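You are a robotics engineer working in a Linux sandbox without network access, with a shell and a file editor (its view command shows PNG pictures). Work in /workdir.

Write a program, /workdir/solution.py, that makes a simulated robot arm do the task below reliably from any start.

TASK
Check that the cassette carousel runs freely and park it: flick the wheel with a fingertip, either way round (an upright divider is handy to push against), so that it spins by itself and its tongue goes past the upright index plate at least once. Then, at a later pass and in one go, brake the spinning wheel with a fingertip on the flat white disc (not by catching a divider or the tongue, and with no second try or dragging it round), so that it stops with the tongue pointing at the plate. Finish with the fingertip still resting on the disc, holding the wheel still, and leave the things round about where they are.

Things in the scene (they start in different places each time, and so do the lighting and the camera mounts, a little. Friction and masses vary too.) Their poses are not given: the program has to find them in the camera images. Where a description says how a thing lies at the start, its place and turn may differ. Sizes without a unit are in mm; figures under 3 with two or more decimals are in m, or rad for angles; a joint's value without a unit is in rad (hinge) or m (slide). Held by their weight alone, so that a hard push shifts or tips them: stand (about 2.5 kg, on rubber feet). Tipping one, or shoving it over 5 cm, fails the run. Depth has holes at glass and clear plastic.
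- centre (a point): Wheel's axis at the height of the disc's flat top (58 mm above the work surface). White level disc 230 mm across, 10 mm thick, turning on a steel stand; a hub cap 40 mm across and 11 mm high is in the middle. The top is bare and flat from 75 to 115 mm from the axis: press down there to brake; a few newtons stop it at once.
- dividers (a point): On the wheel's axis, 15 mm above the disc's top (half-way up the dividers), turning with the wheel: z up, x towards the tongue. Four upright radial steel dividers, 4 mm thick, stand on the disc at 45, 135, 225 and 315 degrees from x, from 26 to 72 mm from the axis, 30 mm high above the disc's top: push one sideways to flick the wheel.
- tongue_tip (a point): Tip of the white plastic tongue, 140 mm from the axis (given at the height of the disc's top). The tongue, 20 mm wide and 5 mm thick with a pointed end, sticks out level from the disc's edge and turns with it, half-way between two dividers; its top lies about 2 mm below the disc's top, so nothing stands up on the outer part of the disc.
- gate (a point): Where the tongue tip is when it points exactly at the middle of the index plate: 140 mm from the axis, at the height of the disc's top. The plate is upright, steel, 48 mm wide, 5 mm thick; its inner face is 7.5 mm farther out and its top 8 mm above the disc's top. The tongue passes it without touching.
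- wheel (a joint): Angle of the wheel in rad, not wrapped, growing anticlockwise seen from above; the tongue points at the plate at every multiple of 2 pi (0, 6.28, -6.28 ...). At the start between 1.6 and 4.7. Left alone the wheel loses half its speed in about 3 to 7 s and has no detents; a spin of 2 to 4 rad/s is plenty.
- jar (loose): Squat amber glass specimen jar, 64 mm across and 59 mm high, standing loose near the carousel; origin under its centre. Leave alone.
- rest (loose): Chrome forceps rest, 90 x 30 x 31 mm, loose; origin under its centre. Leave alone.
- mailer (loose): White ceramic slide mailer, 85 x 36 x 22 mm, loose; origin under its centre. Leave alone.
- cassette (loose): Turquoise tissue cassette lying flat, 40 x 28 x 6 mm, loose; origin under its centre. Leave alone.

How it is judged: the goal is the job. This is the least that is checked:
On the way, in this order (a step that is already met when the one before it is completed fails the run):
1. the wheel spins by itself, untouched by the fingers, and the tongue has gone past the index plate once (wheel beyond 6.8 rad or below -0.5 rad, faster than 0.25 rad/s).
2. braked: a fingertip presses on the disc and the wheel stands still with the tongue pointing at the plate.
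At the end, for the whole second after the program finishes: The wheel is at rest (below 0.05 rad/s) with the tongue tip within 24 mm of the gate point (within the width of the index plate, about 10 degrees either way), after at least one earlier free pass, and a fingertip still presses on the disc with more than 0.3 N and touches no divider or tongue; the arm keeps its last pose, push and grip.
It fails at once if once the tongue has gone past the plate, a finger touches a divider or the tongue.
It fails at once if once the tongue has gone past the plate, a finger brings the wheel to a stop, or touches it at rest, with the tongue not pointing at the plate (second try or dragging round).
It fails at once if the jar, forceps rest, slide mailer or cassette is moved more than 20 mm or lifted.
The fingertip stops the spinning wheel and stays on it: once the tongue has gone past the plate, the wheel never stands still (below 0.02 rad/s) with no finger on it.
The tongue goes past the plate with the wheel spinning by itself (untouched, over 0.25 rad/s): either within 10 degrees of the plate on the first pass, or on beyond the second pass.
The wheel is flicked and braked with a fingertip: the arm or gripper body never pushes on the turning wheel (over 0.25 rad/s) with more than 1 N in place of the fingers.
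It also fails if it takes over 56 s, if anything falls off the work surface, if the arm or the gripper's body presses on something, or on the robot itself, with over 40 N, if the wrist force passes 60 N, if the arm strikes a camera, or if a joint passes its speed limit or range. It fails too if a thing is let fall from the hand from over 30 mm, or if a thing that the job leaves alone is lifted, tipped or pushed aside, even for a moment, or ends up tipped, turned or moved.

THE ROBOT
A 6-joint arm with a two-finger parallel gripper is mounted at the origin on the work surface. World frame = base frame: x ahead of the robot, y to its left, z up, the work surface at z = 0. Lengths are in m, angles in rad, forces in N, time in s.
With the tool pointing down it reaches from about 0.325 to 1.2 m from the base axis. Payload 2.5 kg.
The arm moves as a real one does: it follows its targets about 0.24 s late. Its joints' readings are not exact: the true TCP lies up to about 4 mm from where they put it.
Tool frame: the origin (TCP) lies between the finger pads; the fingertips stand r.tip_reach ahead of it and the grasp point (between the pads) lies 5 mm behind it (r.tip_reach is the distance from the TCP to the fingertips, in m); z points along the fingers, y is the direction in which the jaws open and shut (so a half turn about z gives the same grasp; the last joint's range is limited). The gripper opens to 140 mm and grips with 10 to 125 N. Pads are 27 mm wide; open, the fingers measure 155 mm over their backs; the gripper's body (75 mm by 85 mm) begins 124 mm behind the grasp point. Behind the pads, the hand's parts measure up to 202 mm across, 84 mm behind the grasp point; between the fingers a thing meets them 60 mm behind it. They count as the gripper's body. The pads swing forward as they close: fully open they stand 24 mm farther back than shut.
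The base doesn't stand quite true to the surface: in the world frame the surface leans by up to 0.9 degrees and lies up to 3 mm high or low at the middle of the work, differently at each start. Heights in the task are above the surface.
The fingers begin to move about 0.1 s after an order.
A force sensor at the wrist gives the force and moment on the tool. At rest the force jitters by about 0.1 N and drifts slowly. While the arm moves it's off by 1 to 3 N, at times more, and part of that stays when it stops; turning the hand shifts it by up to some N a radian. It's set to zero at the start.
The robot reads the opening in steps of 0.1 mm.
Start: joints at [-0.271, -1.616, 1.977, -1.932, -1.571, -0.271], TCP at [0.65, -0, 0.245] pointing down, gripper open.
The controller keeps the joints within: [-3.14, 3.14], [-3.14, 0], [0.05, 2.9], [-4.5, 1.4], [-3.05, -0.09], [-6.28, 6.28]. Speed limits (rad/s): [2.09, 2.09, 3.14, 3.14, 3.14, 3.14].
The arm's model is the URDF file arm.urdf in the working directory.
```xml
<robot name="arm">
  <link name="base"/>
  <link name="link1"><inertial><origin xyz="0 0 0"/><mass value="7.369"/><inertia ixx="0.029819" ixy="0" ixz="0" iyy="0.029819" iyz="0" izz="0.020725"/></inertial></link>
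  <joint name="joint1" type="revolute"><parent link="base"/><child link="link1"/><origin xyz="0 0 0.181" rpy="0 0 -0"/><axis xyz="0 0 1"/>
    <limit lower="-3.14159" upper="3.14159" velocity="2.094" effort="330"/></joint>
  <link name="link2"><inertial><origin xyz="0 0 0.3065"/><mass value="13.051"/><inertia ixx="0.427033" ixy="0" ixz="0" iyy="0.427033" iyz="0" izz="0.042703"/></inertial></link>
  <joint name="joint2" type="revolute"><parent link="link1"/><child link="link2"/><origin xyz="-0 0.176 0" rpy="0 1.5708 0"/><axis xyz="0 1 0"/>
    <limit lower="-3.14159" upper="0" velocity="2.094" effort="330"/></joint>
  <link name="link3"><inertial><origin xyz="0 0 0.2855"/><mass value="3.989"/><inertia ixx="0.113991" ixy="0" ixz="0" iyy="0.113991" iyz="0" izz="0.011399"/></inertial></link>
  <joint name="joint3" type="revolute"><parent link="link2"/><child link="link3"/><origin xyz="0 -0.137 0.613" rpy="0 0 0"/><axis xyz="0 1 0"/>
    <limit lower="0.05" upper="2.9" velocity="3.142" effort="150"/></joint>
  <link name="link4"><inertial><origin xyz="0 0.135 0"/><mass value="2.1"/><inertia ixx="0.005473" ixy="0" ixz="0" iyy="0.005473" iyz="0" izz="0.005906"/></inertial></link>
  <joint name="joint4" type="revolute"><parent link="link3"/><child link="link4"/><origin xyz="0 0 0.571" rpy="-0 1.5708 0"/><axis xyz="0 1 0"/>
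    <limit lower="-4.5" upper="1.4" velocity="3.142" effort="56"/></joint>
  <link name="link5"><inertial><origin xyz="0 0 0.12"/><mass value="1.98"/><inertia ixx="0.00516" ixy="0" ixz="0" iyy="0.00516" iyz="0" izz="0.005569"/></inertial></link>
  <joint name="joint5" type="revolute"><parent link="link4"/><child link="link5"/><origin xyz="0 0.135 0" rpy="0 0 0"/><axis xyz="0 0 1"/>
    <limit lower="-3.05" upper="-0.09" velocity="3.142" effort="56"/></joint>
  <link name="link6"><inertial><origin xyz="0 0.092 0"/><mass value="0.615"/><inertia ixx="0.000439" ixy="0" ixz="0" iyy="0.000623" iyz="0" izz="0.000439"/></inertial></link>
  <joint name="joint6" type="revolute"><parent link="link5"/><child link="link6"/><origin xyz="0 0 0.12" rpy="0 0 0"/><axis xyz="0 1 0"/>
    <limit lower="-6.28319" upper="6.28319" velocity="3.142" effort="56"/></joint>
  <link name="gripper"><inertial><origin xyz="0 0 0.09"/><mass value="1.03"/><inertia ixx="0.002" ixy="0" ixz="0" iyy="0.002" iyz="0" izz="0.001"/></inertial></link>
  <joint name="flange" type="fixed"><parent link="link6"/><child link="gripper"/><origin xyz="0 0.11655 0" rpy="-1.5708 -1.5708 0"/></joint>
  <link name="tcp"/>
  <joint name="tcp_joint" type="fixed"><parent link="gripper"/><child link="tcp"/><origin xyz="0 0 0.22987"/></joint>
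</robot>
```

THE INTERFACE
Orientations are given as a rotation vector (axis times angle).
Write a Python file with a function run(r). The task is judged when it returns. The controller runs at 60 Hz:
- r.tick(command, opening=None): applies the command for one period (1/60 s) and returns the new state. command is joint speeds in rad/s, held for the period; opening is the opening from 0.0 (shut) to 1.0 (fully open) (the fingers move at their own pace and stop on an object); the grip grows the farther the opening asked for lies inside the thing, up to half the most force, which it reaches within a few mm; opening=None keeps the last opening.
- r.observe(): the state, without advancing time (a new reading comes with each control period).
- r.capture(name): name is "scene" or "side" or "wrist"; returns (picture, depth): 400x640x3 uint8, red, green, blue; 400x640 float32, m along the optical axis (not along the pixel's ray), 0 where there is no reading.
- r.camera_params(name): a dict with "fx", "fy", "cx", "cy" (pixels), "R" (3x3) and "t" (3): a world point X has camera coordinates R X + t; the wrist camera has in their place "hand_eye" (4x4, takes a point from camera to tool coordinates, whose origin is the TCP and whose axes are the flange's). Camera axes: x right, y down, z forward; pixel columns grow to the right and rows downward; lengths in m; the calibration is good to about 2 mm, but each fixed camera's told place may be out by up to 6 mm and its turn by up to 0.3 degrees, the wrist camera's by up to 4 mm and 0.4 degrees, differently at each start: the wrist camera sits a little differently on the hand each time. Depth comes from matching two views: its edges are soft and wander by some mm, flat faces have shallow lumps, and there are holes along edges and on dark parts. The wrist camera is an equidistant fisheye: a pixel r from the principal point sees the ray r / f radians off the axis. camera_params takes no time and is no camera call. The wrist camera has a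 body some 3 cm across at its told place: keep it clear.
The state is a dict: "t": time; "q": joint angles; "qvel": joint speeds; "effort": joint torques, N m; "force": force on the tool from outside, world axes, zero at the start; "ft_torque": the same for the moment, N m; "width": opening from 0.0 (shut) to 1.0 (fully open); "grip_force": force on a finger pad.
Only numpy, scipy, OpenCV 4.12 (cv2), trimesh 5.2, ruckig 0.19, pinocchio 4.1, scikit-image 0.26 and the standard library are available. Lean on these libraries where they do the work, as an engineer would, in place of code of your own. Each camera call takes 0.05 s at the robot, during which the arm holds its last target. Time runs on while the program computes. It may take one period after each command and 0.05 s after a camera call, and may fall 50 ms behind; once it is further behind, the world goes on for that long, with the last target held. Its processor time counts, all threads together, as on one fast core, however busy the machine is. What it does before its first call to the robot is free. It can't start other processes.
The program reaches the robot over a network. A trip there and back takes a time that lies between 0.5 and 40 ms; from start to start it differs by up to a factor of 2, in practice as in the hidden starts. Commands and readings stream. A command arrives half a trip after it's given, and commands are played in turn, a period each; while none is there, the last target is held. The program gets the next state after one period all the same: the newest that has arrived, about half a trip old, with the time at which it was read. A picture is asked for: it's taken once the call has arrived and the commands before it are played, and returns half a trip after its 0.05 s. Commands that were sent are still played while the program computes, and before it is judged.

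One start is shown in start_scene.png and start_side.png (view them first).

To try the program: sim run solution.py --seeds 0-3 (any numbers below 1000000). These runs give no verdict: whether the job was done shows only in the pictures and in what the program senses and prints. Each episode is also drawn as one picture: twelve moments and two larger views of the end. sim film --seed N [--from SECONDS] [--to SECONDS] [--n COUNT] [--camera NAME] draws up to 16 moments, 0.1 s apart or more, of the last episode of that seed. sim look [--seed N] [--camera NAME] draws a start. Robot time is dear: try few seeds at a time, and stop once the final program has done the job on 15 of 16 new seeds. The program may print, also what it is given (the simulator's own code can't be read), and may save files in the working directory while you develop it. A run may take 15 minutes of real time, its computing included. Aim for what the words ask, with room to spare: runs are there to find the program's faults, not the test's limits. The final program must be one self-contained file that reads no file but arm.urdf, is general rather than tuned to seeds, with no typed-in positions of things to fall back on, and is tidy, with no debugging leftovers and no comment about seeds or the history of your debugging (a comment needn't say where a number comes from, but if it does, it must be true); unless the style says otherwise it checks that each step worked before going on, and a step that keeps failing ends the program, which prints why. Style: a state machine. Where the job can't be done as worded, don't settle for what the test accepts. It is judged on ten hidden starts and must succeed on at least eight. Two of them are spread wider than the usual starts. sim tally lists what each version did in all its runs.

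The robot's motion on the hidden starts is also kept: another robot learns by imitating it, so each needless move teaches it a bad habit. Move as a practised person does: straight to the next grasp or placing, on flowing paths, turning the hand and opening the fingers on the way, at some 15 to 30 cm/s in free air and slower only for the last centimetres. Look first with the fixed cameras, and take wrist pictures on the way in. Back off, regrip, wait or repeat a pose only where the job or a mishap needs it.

View /workdir/start_scene.png

View /workdir/start_side.png

```bash
cd /workdir; ls -la; sim --help; sim run --help; sim film --help; sim look --help; nproc; python -V
```

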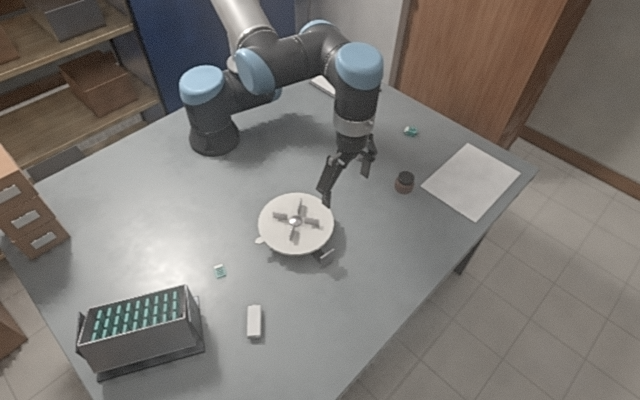

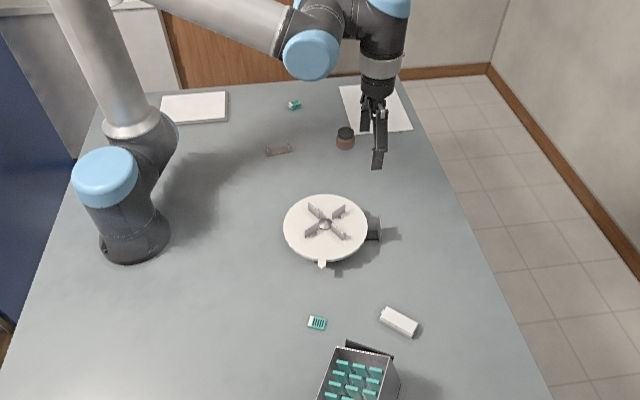

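```text
total 660
drwxr-xr-x  3 agent agent   4096 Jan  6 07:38 .
drwxr-xr-x 23 root  root    4096 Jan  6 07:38 ..
-rw-r--r--  1 agent agent   2862 Jan  1  1970 arm.urdf
drwxr-xr-x  2 agent agent   4096 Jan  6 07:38 pics
-rw-r--r--  1 agent agent 349248 Jan  1  1970 start_scene.png
-rw-r--r--  1 agent agent 306423 Jan  1  1970 start_side.png
usage: sim [-h] {run,look,film,tally} ...

positional arguments:
  {run,look,film,tally}

options:
  -h, --help            show this help message and exit
usage: sim run [-h] [--seeds SEEDS] [--film] program

positional arguments:
  program

options:
  -h, --help     show this help message and exit
  --seeds SEEDS
  --film
usage: sim film [-h] [--seed SEED] [--from START] [--to STOP] [--n N]
                [--camera CAMERA]

options:
  -h, --help       show this help message and exit
  --seed SEED
  --from START
  --to STOP
  --n N
  --camera CAMERA
usage: sim look [-h] [--seed SEED] [--camera CAMERA]

options:
  -h, --help       show this help message and exit
  --seed SEED
  --camera CAMERA
4
Python 3.13.15
```

```bash
cd /workdir; mkdir -p dev data; cat > dev/grab.py <<'E'
import numpy as np, pickle, time, os
def run(r):
    d={}
    s=r.observe(); print(s, r.tip_reach, [a for a in dir(r) if not a.startswith('_')])
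    d['s']=s
    for n in ('scene','side','wrist'):
        t0=r.observe()['t']
        d[n]=r.capture(n); d[n+'_p']=r.camera_params(n)
        print(n,t0,r.observe()['t'])
    for n in ('scene','side','wrist'): print(d[n+'_p'])
    k=len(os.listdir('/workdir/data'))
    pickle.dump(d,open('/workdir/data/g%d_%d.pkl'%(k,int(abs(d['scene_p']['t'][0])*1e5)),'wb'))
E
time sim run dev/grab.py --seeds 0-7; ls data pics
```

```text
seed 0: ran (1.49 s)
  peaks (forces smoothed over 0.04 s; joint_speed as a share of its limit): {'wrist_N': 0.04, 'joint_speed': 0.0}
  printed:
    {'t': 0.0, 'q': array([-0.27100675, -1.61630341,  1.97741264, -1.93189762, -1.57080011,
           -0.27101737]), 'qvel': array([ 0.0009214 , -0.00051561, -0.00181745, -0.00075514, -0.00088108,
            0.00019978]), 'effort': array([-4.00603748e-01, -4.00805757e+01, -4.46855738e+01, -4.26903935e+00,
           -2.20859739e-02,  3.77371948e-03]), 'force': array([0., 0., 0.]), 'ft_torque': array([-3.30051701e-05, -4.64393288e-04,  2.80916329e-04]), 'grip_force': 0.0, 'width': 1.0003499999999999} 0.014 ['IKError', 'camera_params', 'capture', 'observe', 'tick', 'tip_reach']
    scene 0.0 0.0583
    side 0.0583 0.1167
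    wrist 0.1167 0.1833
    {'fx': 401.18978683648197, 'fy': 401.18978683648197, 'cx': 320.0641935675504, 'cy': 200.50948425320695, 'R': array([[ 0.72097547,  0.69292629,  0.00689414],
           [ 0.54935883, -0.56547591, -0.61517629],
           [-0.42237336,  0.44731437, -0.78835944]]), 't': array([-0.38788281, -0.2380649 ,  1.5271342 ])}
    {'fx': 430.6811442494269, 'fy': 430.6811442494269, 'cx': 319.42545929737076, 'cy': 198.03357157917733, 'R': array([[ 0.98665242, -0.16280787,  0.00325535],
           [-0.11666575, -0.7206849 , -0.68337572],
           [ 0.11360502,  0.67387452, -0.7300596 ]]), 't': array([-0.53254598,  0.11265837,  1.18440995])}
    {'fx': 309.70691628693146, 'fy': 309.70691628693146, 'cx': 322.64315241838995, 'cy': 201.54083029077609, 'hand_eye': array([[-2.46780530e-04, -9.67792185e-01, -2.51750326e-01,
             8.58566646e-02],
           [ 9.99999683e-01, -4.29527435e-04,  6.70953819e-04,
            -8.93565074e-03],
           [-7.57477534e-04, -2.51750080e-01,  9.67791983e-01,
            -2.10532702e-01],
           [ 0.00000000e+00,  0.00000000e+00,  0.00000000e+00,
             1.00000000e+00]])}
seed 1: ran (1.48 s)
  peaks (forces smoothed over 0.04 s; joint_speed as a share of its limit): {'wrist_N': 0.04, 'joint_speed': 0.0}
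  printed:
    {'t': 0.0, 'q': array([-0.2709986 , -1.61629608,  1.97740138, -1.93190553, -1.57079782,
           -0.27099593]), 'qvel': array([-3.43591461e-04,  2.53644836e-04, -1.35467222e-03,  8.49803588e-05,
            1.63800868e-03,  1.46369251e-03]), 'effort': array([-2.24476294e-01, -3.93582316e+01, -4.48422378e+01, -4.28928183e+00,
            1.68841086e-02,  8.68441876e-03]), 'force': array([0., 0., 0.]), 'ft_torque': array([0.00538258, 0.00358818, 0.00202822]), 'grip_force': 0.0, 'width': 1.0003499999999999} 0.014 ['IKError', 'camera_params', 'capture', 'observe', 'tick', 'tip_reach']
    scene 0.0 0.0583
    side 0.0583 0.125
    wrist 0.125 0.1833
    {'fx': 401.18978683648197, 'fy': 401.18978683648197, 'cx': 320.0641935675504, 'cy': 200.50948425320695, 'R': array([[ 0.73396928,  0.67917599, -0.00301018],
           [ 0.52019629, -0.56500223, -0.64044383],
           [-0.43667483,  0.46850021, -0.76799912]]), 't': array([-0.40196853, -0.22202   ,  1.51168685])}
    {'fx': 430.6811442494269, 'fy': 430.6811442494269, 'cx': 319.42545929737076, 'cy': 198.03357157917733, 'R': array([[ 0.98158343, -0.18841677, -0.03151323],
           [-0.16112332, -0.72792826, -0.66645309],
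           [ 0.10263157,  0.65925683, -0.74488066]]), 't': array([-0.52437164,  0.14106938,  1.19000357])}
    {'fx': 309.70691628693146, 'fy': 309.70691628693146, 'cx': 322.64315241838995, 'cy': 201.54083029077609, 'hand_eye': array([[-2.46780530e-04, -9.67792185e-01, -2.51750326e-01,
             8.58563854e-02],
           [ 9.99999683e-01, -4.29527435e-04,  6.70953819e-04,
            -8.93295605e-03],
           [-7.57477534e-04, -2.51750080e-01,  9.67791983e-01,
            -2.10532030e-01],
           [ 0.00000000e+00,  0.00000000e+00,  0.00000000e+00,
             1.00000000e+00]])}
seed 2: ran (1.5 s)
  peaks (forces smoothed over 0.04 s; joint_speed as a share of its limit): {'wrist_N': 0.03, 'joint_speed': 0.0}
  printed:
    {'t': 0.0, 'q': array([-0.27098777, -1.61629584,  1.97740661, -1.93189834, -1.57080657,
           -0.27098962]), 'qvel': array([-0.00035056, -0.00074508,  0.00099654,  0.00081539,  0.0011295 ,
           -0.00153172]), 'effort': array([-4.37888729e-01, -4.02820091e+01, -4.46449743e+01, -4.26360234e+00,
           -2.77349393e-02, -6.87387254e-03]), 'force': array([0., 0., 0.]), 'ft_torque': array([-8.26287448e-05,  7.81971608e-04,  5.89679669e-04]), 'grip_force': 0.0, 'width': 1.0003499999999999} 0.014 ['IKError', 'camera_params', 'capture', 'observe', 'tick', 'tip_reach']
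    scene 0.0 0.0583
    side 0.0583 0.125
    wrist 0.125 0.1917
    {'fx': 401.18978683648197, 'fy': 401.18978683648197, 'cx': 320.0641935675504, 'cy': 200.50948425320695, 'R': array([[ 0.71971001,  0.69425773, -0.00486803],
           [ 0.54644367, -0.5707743 , -0.6128752 ],
           [-0.42827189,  0.43843232, -0.79016472]]), 't': array([-0.38801188, -0.25729243,  1.52209055])}
    {'fx': 430.6811442494269, 'fy': 430.6811442494269, 'cx': 319.42545929737076, 'cy': 198.03357157917733, 'R': array([[ 0.98322124, -0.18209939,  0.01076135],
           [-0.12963477, -0.73901393, -0.66110003],
           [ 0.1283387 ,  0.64861254, -0.7502206 ]]), 't': array([-0.54430232,  0.11356872,  1.19098776])}
    {'fx': 309.70691628693146, 'fy': 309.70691628693146, 'cx': 322.64315241838995, 'cy': 201.54083029077609, 'hand_eye': array([[-2.46780530e-04, -9.67792185e-01, -2.51750326e-01,
             8.58590147e-02],
           [ 9.99999683e-01, -4.29527435e-04,  6.70953819e-04,
            -8.93549133e-03],
           [-7.57477534e-04, -2.51750080e-01,  9.67791983e-01,
            -2.10528552e-01],
           [ 0.00000000e+00,  0.00000000e+00,  0.00000000e+00,
             1.00000000e+00]])}
seed 3: ran (1.5 s)
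  peaks (forces smoothed over 0.04 s; joint_speed as a share of its limit): {'wrist_N': 0.06, 'joint_speed': 0.0}
  printed:
    {'t': 0.0, 'q': array([-0.27099562, -1.61629727,  1.97739829, -1.93189906, -1.57078706,
           -0.27100022]), 'qvel': array([-0.00052957,  0.00096821,  0.00070365,  0.00060602,  0.00060979,
           -0.00100311]), 'effort': array([ 1.09879449e-01, -4.13667357e+01, -4.44045483e+01, -4.22075400e+00,
           -1.74667131e-02, -1.44349537e-03]), 'force': array([0., 0., 0.]), 'ft_torque': array([-0.00423741,  0.00066369,  0.00323028]), 'grip_force': 0.0, 'width': 1.0003499999999999} 0.014 ['IKError', 'camera_params', 'capture', 'observe', 'tick', 'tip_reach']
    scene 0.0 0.0583
    side 0.0583 0.125
    wrist 0.125 0.1917
    {'fx': 401.18978683648197, 'fy': 401.18978683648197, 'cx': 320.0641935675504, 'cy': 200.50948425320695, 'R': array([[ 0.71827268,  0.69569348,  0.00974356],
           [ 0.55783988, -0.56746263, -0.60564085],
           [-0.41581128,  0.44045062, -0.79567847]]), 't': array([-0.38488322, -0.26713243,  1.52134743])}
    {'fx': 430.6811442494269, 'fy': 430.6811442494269, 'cx': 319.42545929737076, 'cy': 198.03357157917733, 'R': array([[ 0.98412496, -0.17613761,  0.02176231],
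           [-0.11574755, -0.72994059, -0.6736388 ],
           [ 0.13453832,  0.66042583, -0.73874026]]), 't': array([-0.52054472,  0.10962195,  1.1572876 ])}
    {'fx': 309.70691628693146, 'fy': 309.70691628693146, 'cx': 322.64315241838995, 'cy': 201.54083029077609, 'hand_eye': array([[-2.46780530e-04, -9.67792185e-01, -2.51750326e-01,
             8.58567790e-02],
           [ 9.99999683e-01, -4.29527435e-04,  6.70953819e-04,
            -8.93598036e-03],
           [-7.57477534e-04, -2.51750080e-01,  9.67791983e-01,
            -2.10532645e-01],
           [ 0.00000000e+00,  0.00000000e+00,  0.00000000e+00,
             1.00000000e+00]])}
seed 4: ran (1.47 s)
  peaks (forces smoothed over 0.04 s; joint_speed as a share of its limit): {'wrist_N': 0.04, 'joint_speed': 0.0}
  printed:
    {'t': 0.0, 'q': array([-0.27099672, -1.61629582,  1.97740422, -1.93189276, -1.57079613,
           -0.27100085]), 'qvel': array([-0.0001898 ,  0.00045462, -0.00053677, -0.00104225, -0.00092431,
            0.00024911]), 'effort': array([-6.06555962e-02, -3.96929570e+01, -4.47782117e+01, -4.27757708e+00,
            5.72844906e-04, -5.09208627e-03]), 'force': array([0., 0., 0.]), 'ft_torque': array([ 0.00075168, -0.0014059 ,  0.00657891]), 'grip_force': 0.0, 'width': 1.0003499999999999} 0.014 ['IKError', 'camera_params', 'capture', 'observe', 'tick', 'tip_reach']
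    scene 0.0 0.0583
    side 0.0583 0.1167
    wrist 0.1167 0.175
    {'fx': 401.18978683648197, 'fy': 401.18978683648197, 'cx': 320.0641935675504, 'cy': 200.50948425320695, 'R': array([[ 0.71069512,  0.70331275, -0.01623652],
           [ 0.53828205, -0.55850233, -0.63113198],
           [-0.4529513 ,  0.43980259, -0.77550551]]), 't': array([-0.38411616, -0.21114258,  1.53191179])}
    {'fx': 430.6811442494269, 'fy': 430.6811442494269, 'cx': 319.42545929737076, 'cy': 198.03357157917733, 'R': array([[ 0.99329061, -0.11532345, -0.00861827],
           [-0.09164894, -0.73954649, -0.6668369 ],
           [ 0.07052833,  0.66315269, -0.74515386]]), 't': array([-0.50923479,  0.09830829,  1.23643868])}
    {'fx': 309.70691628693146, 'fy': 309.70691628693146, 'cx': 322.64315241838995, 'cy': 201.54083029077609, 'hand_eye': array([[-2.46780530e-04, -9.67792185e-01, -2.51750326e-01,
             8.58556891e-02],
           [ 9.99999683e-01, -4.29527435e-04,  6.70953819e-04,
            -8.93077153e-03],
           [-7.57477534e-04, -2.51750080e-01,  9.67791983e-01,
            -2.10532289e-01],
           [ 0.00000000e+00,  0.00000000e+00,  0.00000000e+00,
             1.00000000e+00]])}
seed 5: ran (1.5 s)
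  peaks (forces smoothed over 0.04 s; joint_speed as a share of its limit): {'wrist_N': 0.03, 'joint_speed': 0.0}
  printed:
    {'t': 0.0, 'q': array([-0.27099507, -1.61630431,  1.97740209, -1.93191138, -1.57079464,
           -0.271011  ]), 'qvel': array([ 0.00050359,  0.00184136, -0.0006412 , -0.00196799,  0.0009124 ,
           -0.00014379]), 'effort': array([-6.23033830e-01, -4.00268915e+01, -4.47166577e+01, -4.26366930e+00,
           -4.24690031e-02,  4.52151697e-03]), 'force': array([0., 0., 0.]), 'ft_torque': array([-0.00633148, -0.00222685, -0.00054016]), 'grip_force': 0.0, 'width': 1.0003499999999999} 0.014 ['IKError', 'camera_params', 'capture', 'observe', 'tick', 'tip_reach']
    scene 0.0 0.0583
    side 0.0583 0.125
    wrist 0.125 0.1917
    {'fx': 401.18978683648197, 'fy': 401.18978683648197, 'cx': 320.0641935675504, 'cy': 200.50948425320695, 'R': array([[ 0.72292024,  0.69064033,  0.02005633],
           [ 0.54896755, -0.5565152 , -0.62363889],
           [-0.41954851,  0.46185145, -0.78145523]]), 't': array([-0.39772128, -0.24929857,  1.51929511])}
    {'fx': 430.6811442494269, 'fy': 430.6811442494269, 'cx': 319.42545929737076, 'cy': 198.03357157917733, 'R': array([[ 0.98036746, -0.19613761, -0.02024054],
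           [-0.15625763, -0.71019459, -0.68644534],
           [ 0.12026302,  0.67613141, -0.72689966]]), 't': array([-0.5160442 ,  0.15066412,  1.18750907])}
    {'fx': 309.70691628693146, 'fy': 309.70691628693146, 'cx': 322.64315241838995, 'cy': 201.54083029077609, 'hand_eye': array([[-2.46780530e-04, -9.67792185e-01, -2.51750326e-01,
             8.58591261e-02],
           [ 9.99999683e-01, -4.29527435e-04,  6.70953819e-04,
            -8.93747053e-03],
           [-7.57477534e-04, -2.51750080e-01,  9.67791983e-01,
            -2.10529205e-01],
           [ 0.00000000e+00,  0.00000000e+00,  0.00000000e+00,
             1.00000000e+00]])}
seed 6: ran (1.48 s)
  peaks (forces smoothed over 0.04 s; joint_speed as a share of its limit): {'wrist_N': 0.04, 'joint_speed': 0.0}
  printed:
    {'t': 0.0, 'q': array([-0.27100745, -1.61630562,  1.97740199, -1.93190265, -1.57080927,
           -0.2709909 ]), 'qvel': array([-1.00594027e-03,  1.39241372e-03,  3.09946477e-05, -4.61666316e-04,
           -2.72559579e-04,  3.99748792e-04]), 'effort': array([-3.54310547e-01, -3.94345483e+01, -4.48355411e+01, -4.27645238e+00,
            7.60925410e-03,  4.20357841e-03]), 'force': array([0., 0., 0.]), 'ft_torque': array([ 0.00078312, -0.00423713,  0.00292166]), 'grip_force': 0.0, 'width': 1.0003499999999999} 0.014 ['IKError', 'camera_params', 'capture', 'observe', 'tick', 'tip_reach']
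    scene 0.0 0.0583
    side 0.0583 0.125
    wrist 0.125 0.1833
    {'fx': 401.18978683648197, 'fy': 401.18978683648197, 'cx': 320.0641935675504, 'cy': 200.50948425320695, 'R': array([[ 0.72866817,  0.68486088, -0.00287662],
           [ 0.53298301, -0.56970308, -0.62559373],
           [-0.43008348,  0.45431705, -0.78014371]]), 't': array([-0.39953032, -0.22492205,  1.52781745])}
    {'fx': 430.6811442494269, 'fy': 430.6811442494269, 'cx': 319.42545929737076, 'cy': 198.03357157917733, 'R': array([[ 0.99162115, -0.12868174,  0.01133613],
           [-0.08677825, -0.72856898, -0.6794533 ],
           [ 0.09569238,  0.67277653, -0.73363118]]), 't': array([-0.52430521,  0.1086226 ,  1.20302771])}
    {'fx': 309.70691628693146, 'fy': 309.70691628693146, 'cx': 322.64315241838995, 'cy': 201.54083029077609, 'hand_eye': array([[-2.46780530e-04, -9.67792185e-01, -2.51750326e-01,
             8.58561886e-02],
           [ 9.99999683e-01, -4.29527435e-04,  6.70953819e-04,
            -8.93364546e-03],
           [-7.57477534e-04, -2.51750080e-01,  9.67791983e-01,
            -2.10532667e-01],
           [ 0.00000000e+00,  0.00000000e+00,  0.00000000e+00,
             1.00000000e+00]])}
seed 7: ran (1.48 s)
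  peaks (forces smoothed over 0.04 s; joint_speed as a share of its limit): {'wrist_N': 0.04, 'joint_speed': 0.0}
  printed:
    {'t': 0.0, 'q': array([-0.27100439, -1.61629545,  1.97740018, -1.93191441, -1.57079613,
           -0.27100827]), 'qvel': array([-6.47014356e-04,  1.46172556e-04,  2.21931842e-04, -4.25755734e-05,
            1.48767318e-03, -8.85582053e-04]), 'effort': array([-4.30732970e-01, -4.05747777e+01, -4.45853657e+01, -4.23290772e+00,
           -4.16653728e-02, -1.31879912e-02]), 'force': array([0., 0., 0.]), 'ft_torque': array([ 0.00499314, -0.0017404 , -0.00461018]), 'grip_force': 0.0, 'width': 1.0003499999999999} 0.014 ['IKError', 'camera_params', 'capture', 'observe', 'tick', 'tip_reach']
    scene 0.0 0.0583
    side 0.0583 0.125
    wrist 0.125 0.1833
    {'fx': 401.18978683648197, 'fy': 401.18978683648197, 'cx': 320.0641935675504, 'cy': 200.50948425320695, 'R': array([[ 0.7501501 ,  0.66124193, -0.00582528],
           [ 0.51431458, -0.5889592 , -0.62338398],
           [-0.41563848,  0.46463553, -0.78189417]]), 't': array([-0.399159  , -0.23494638,  1.49641538])}
    {'fx': 430.6811442494269, 'fy': 430.6811442494269, 'cx': 319.42545929737076, 'cy': 198.03357157917733, 'R': array([[ 0.98320153, -0.18186532, -0.01548439],
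           [-0.14330461, -0.71661761, -0.68258552],
           [ 0.11304224,  0.67333811, -0.73064167]]), 't': array([-0.50500472,  0.1266859 ,  1.20398013])}
    {'fx': 309.70691628693146, 'fy': 309.70691628693146, 'cx': 322.64315241838995, 'cy': 201.54083029077609, 'hand_eye': array([[-2.46780530e-04, -9.67792185e-01, -2.51750326e-01,
             8.58542167e-02],
           [ 9.99999683e-01, -4.29527435e-04,  6.70953819e-04,
            -8.92861156e-03],
           [-7.57477534e-04, -2.51750080e-01,  9.67791983e-01,
            -2.10533890e-01],
           [ 0.00000000e+00,  0.00000000e+00,  0.00000000e+00,
             1.00000000e+00]])}
8 run
data:
g0_38801.pkl
g1_40196.pkl
g2_38488.pkl
g3_38788.pkl
g4_38411.pkl
g5_39772.pkl
g6_39953.pkl
g7_39915.pkl

pics:

real	0m11.536s
user	0m0.039s
sys	0m0.004s
```

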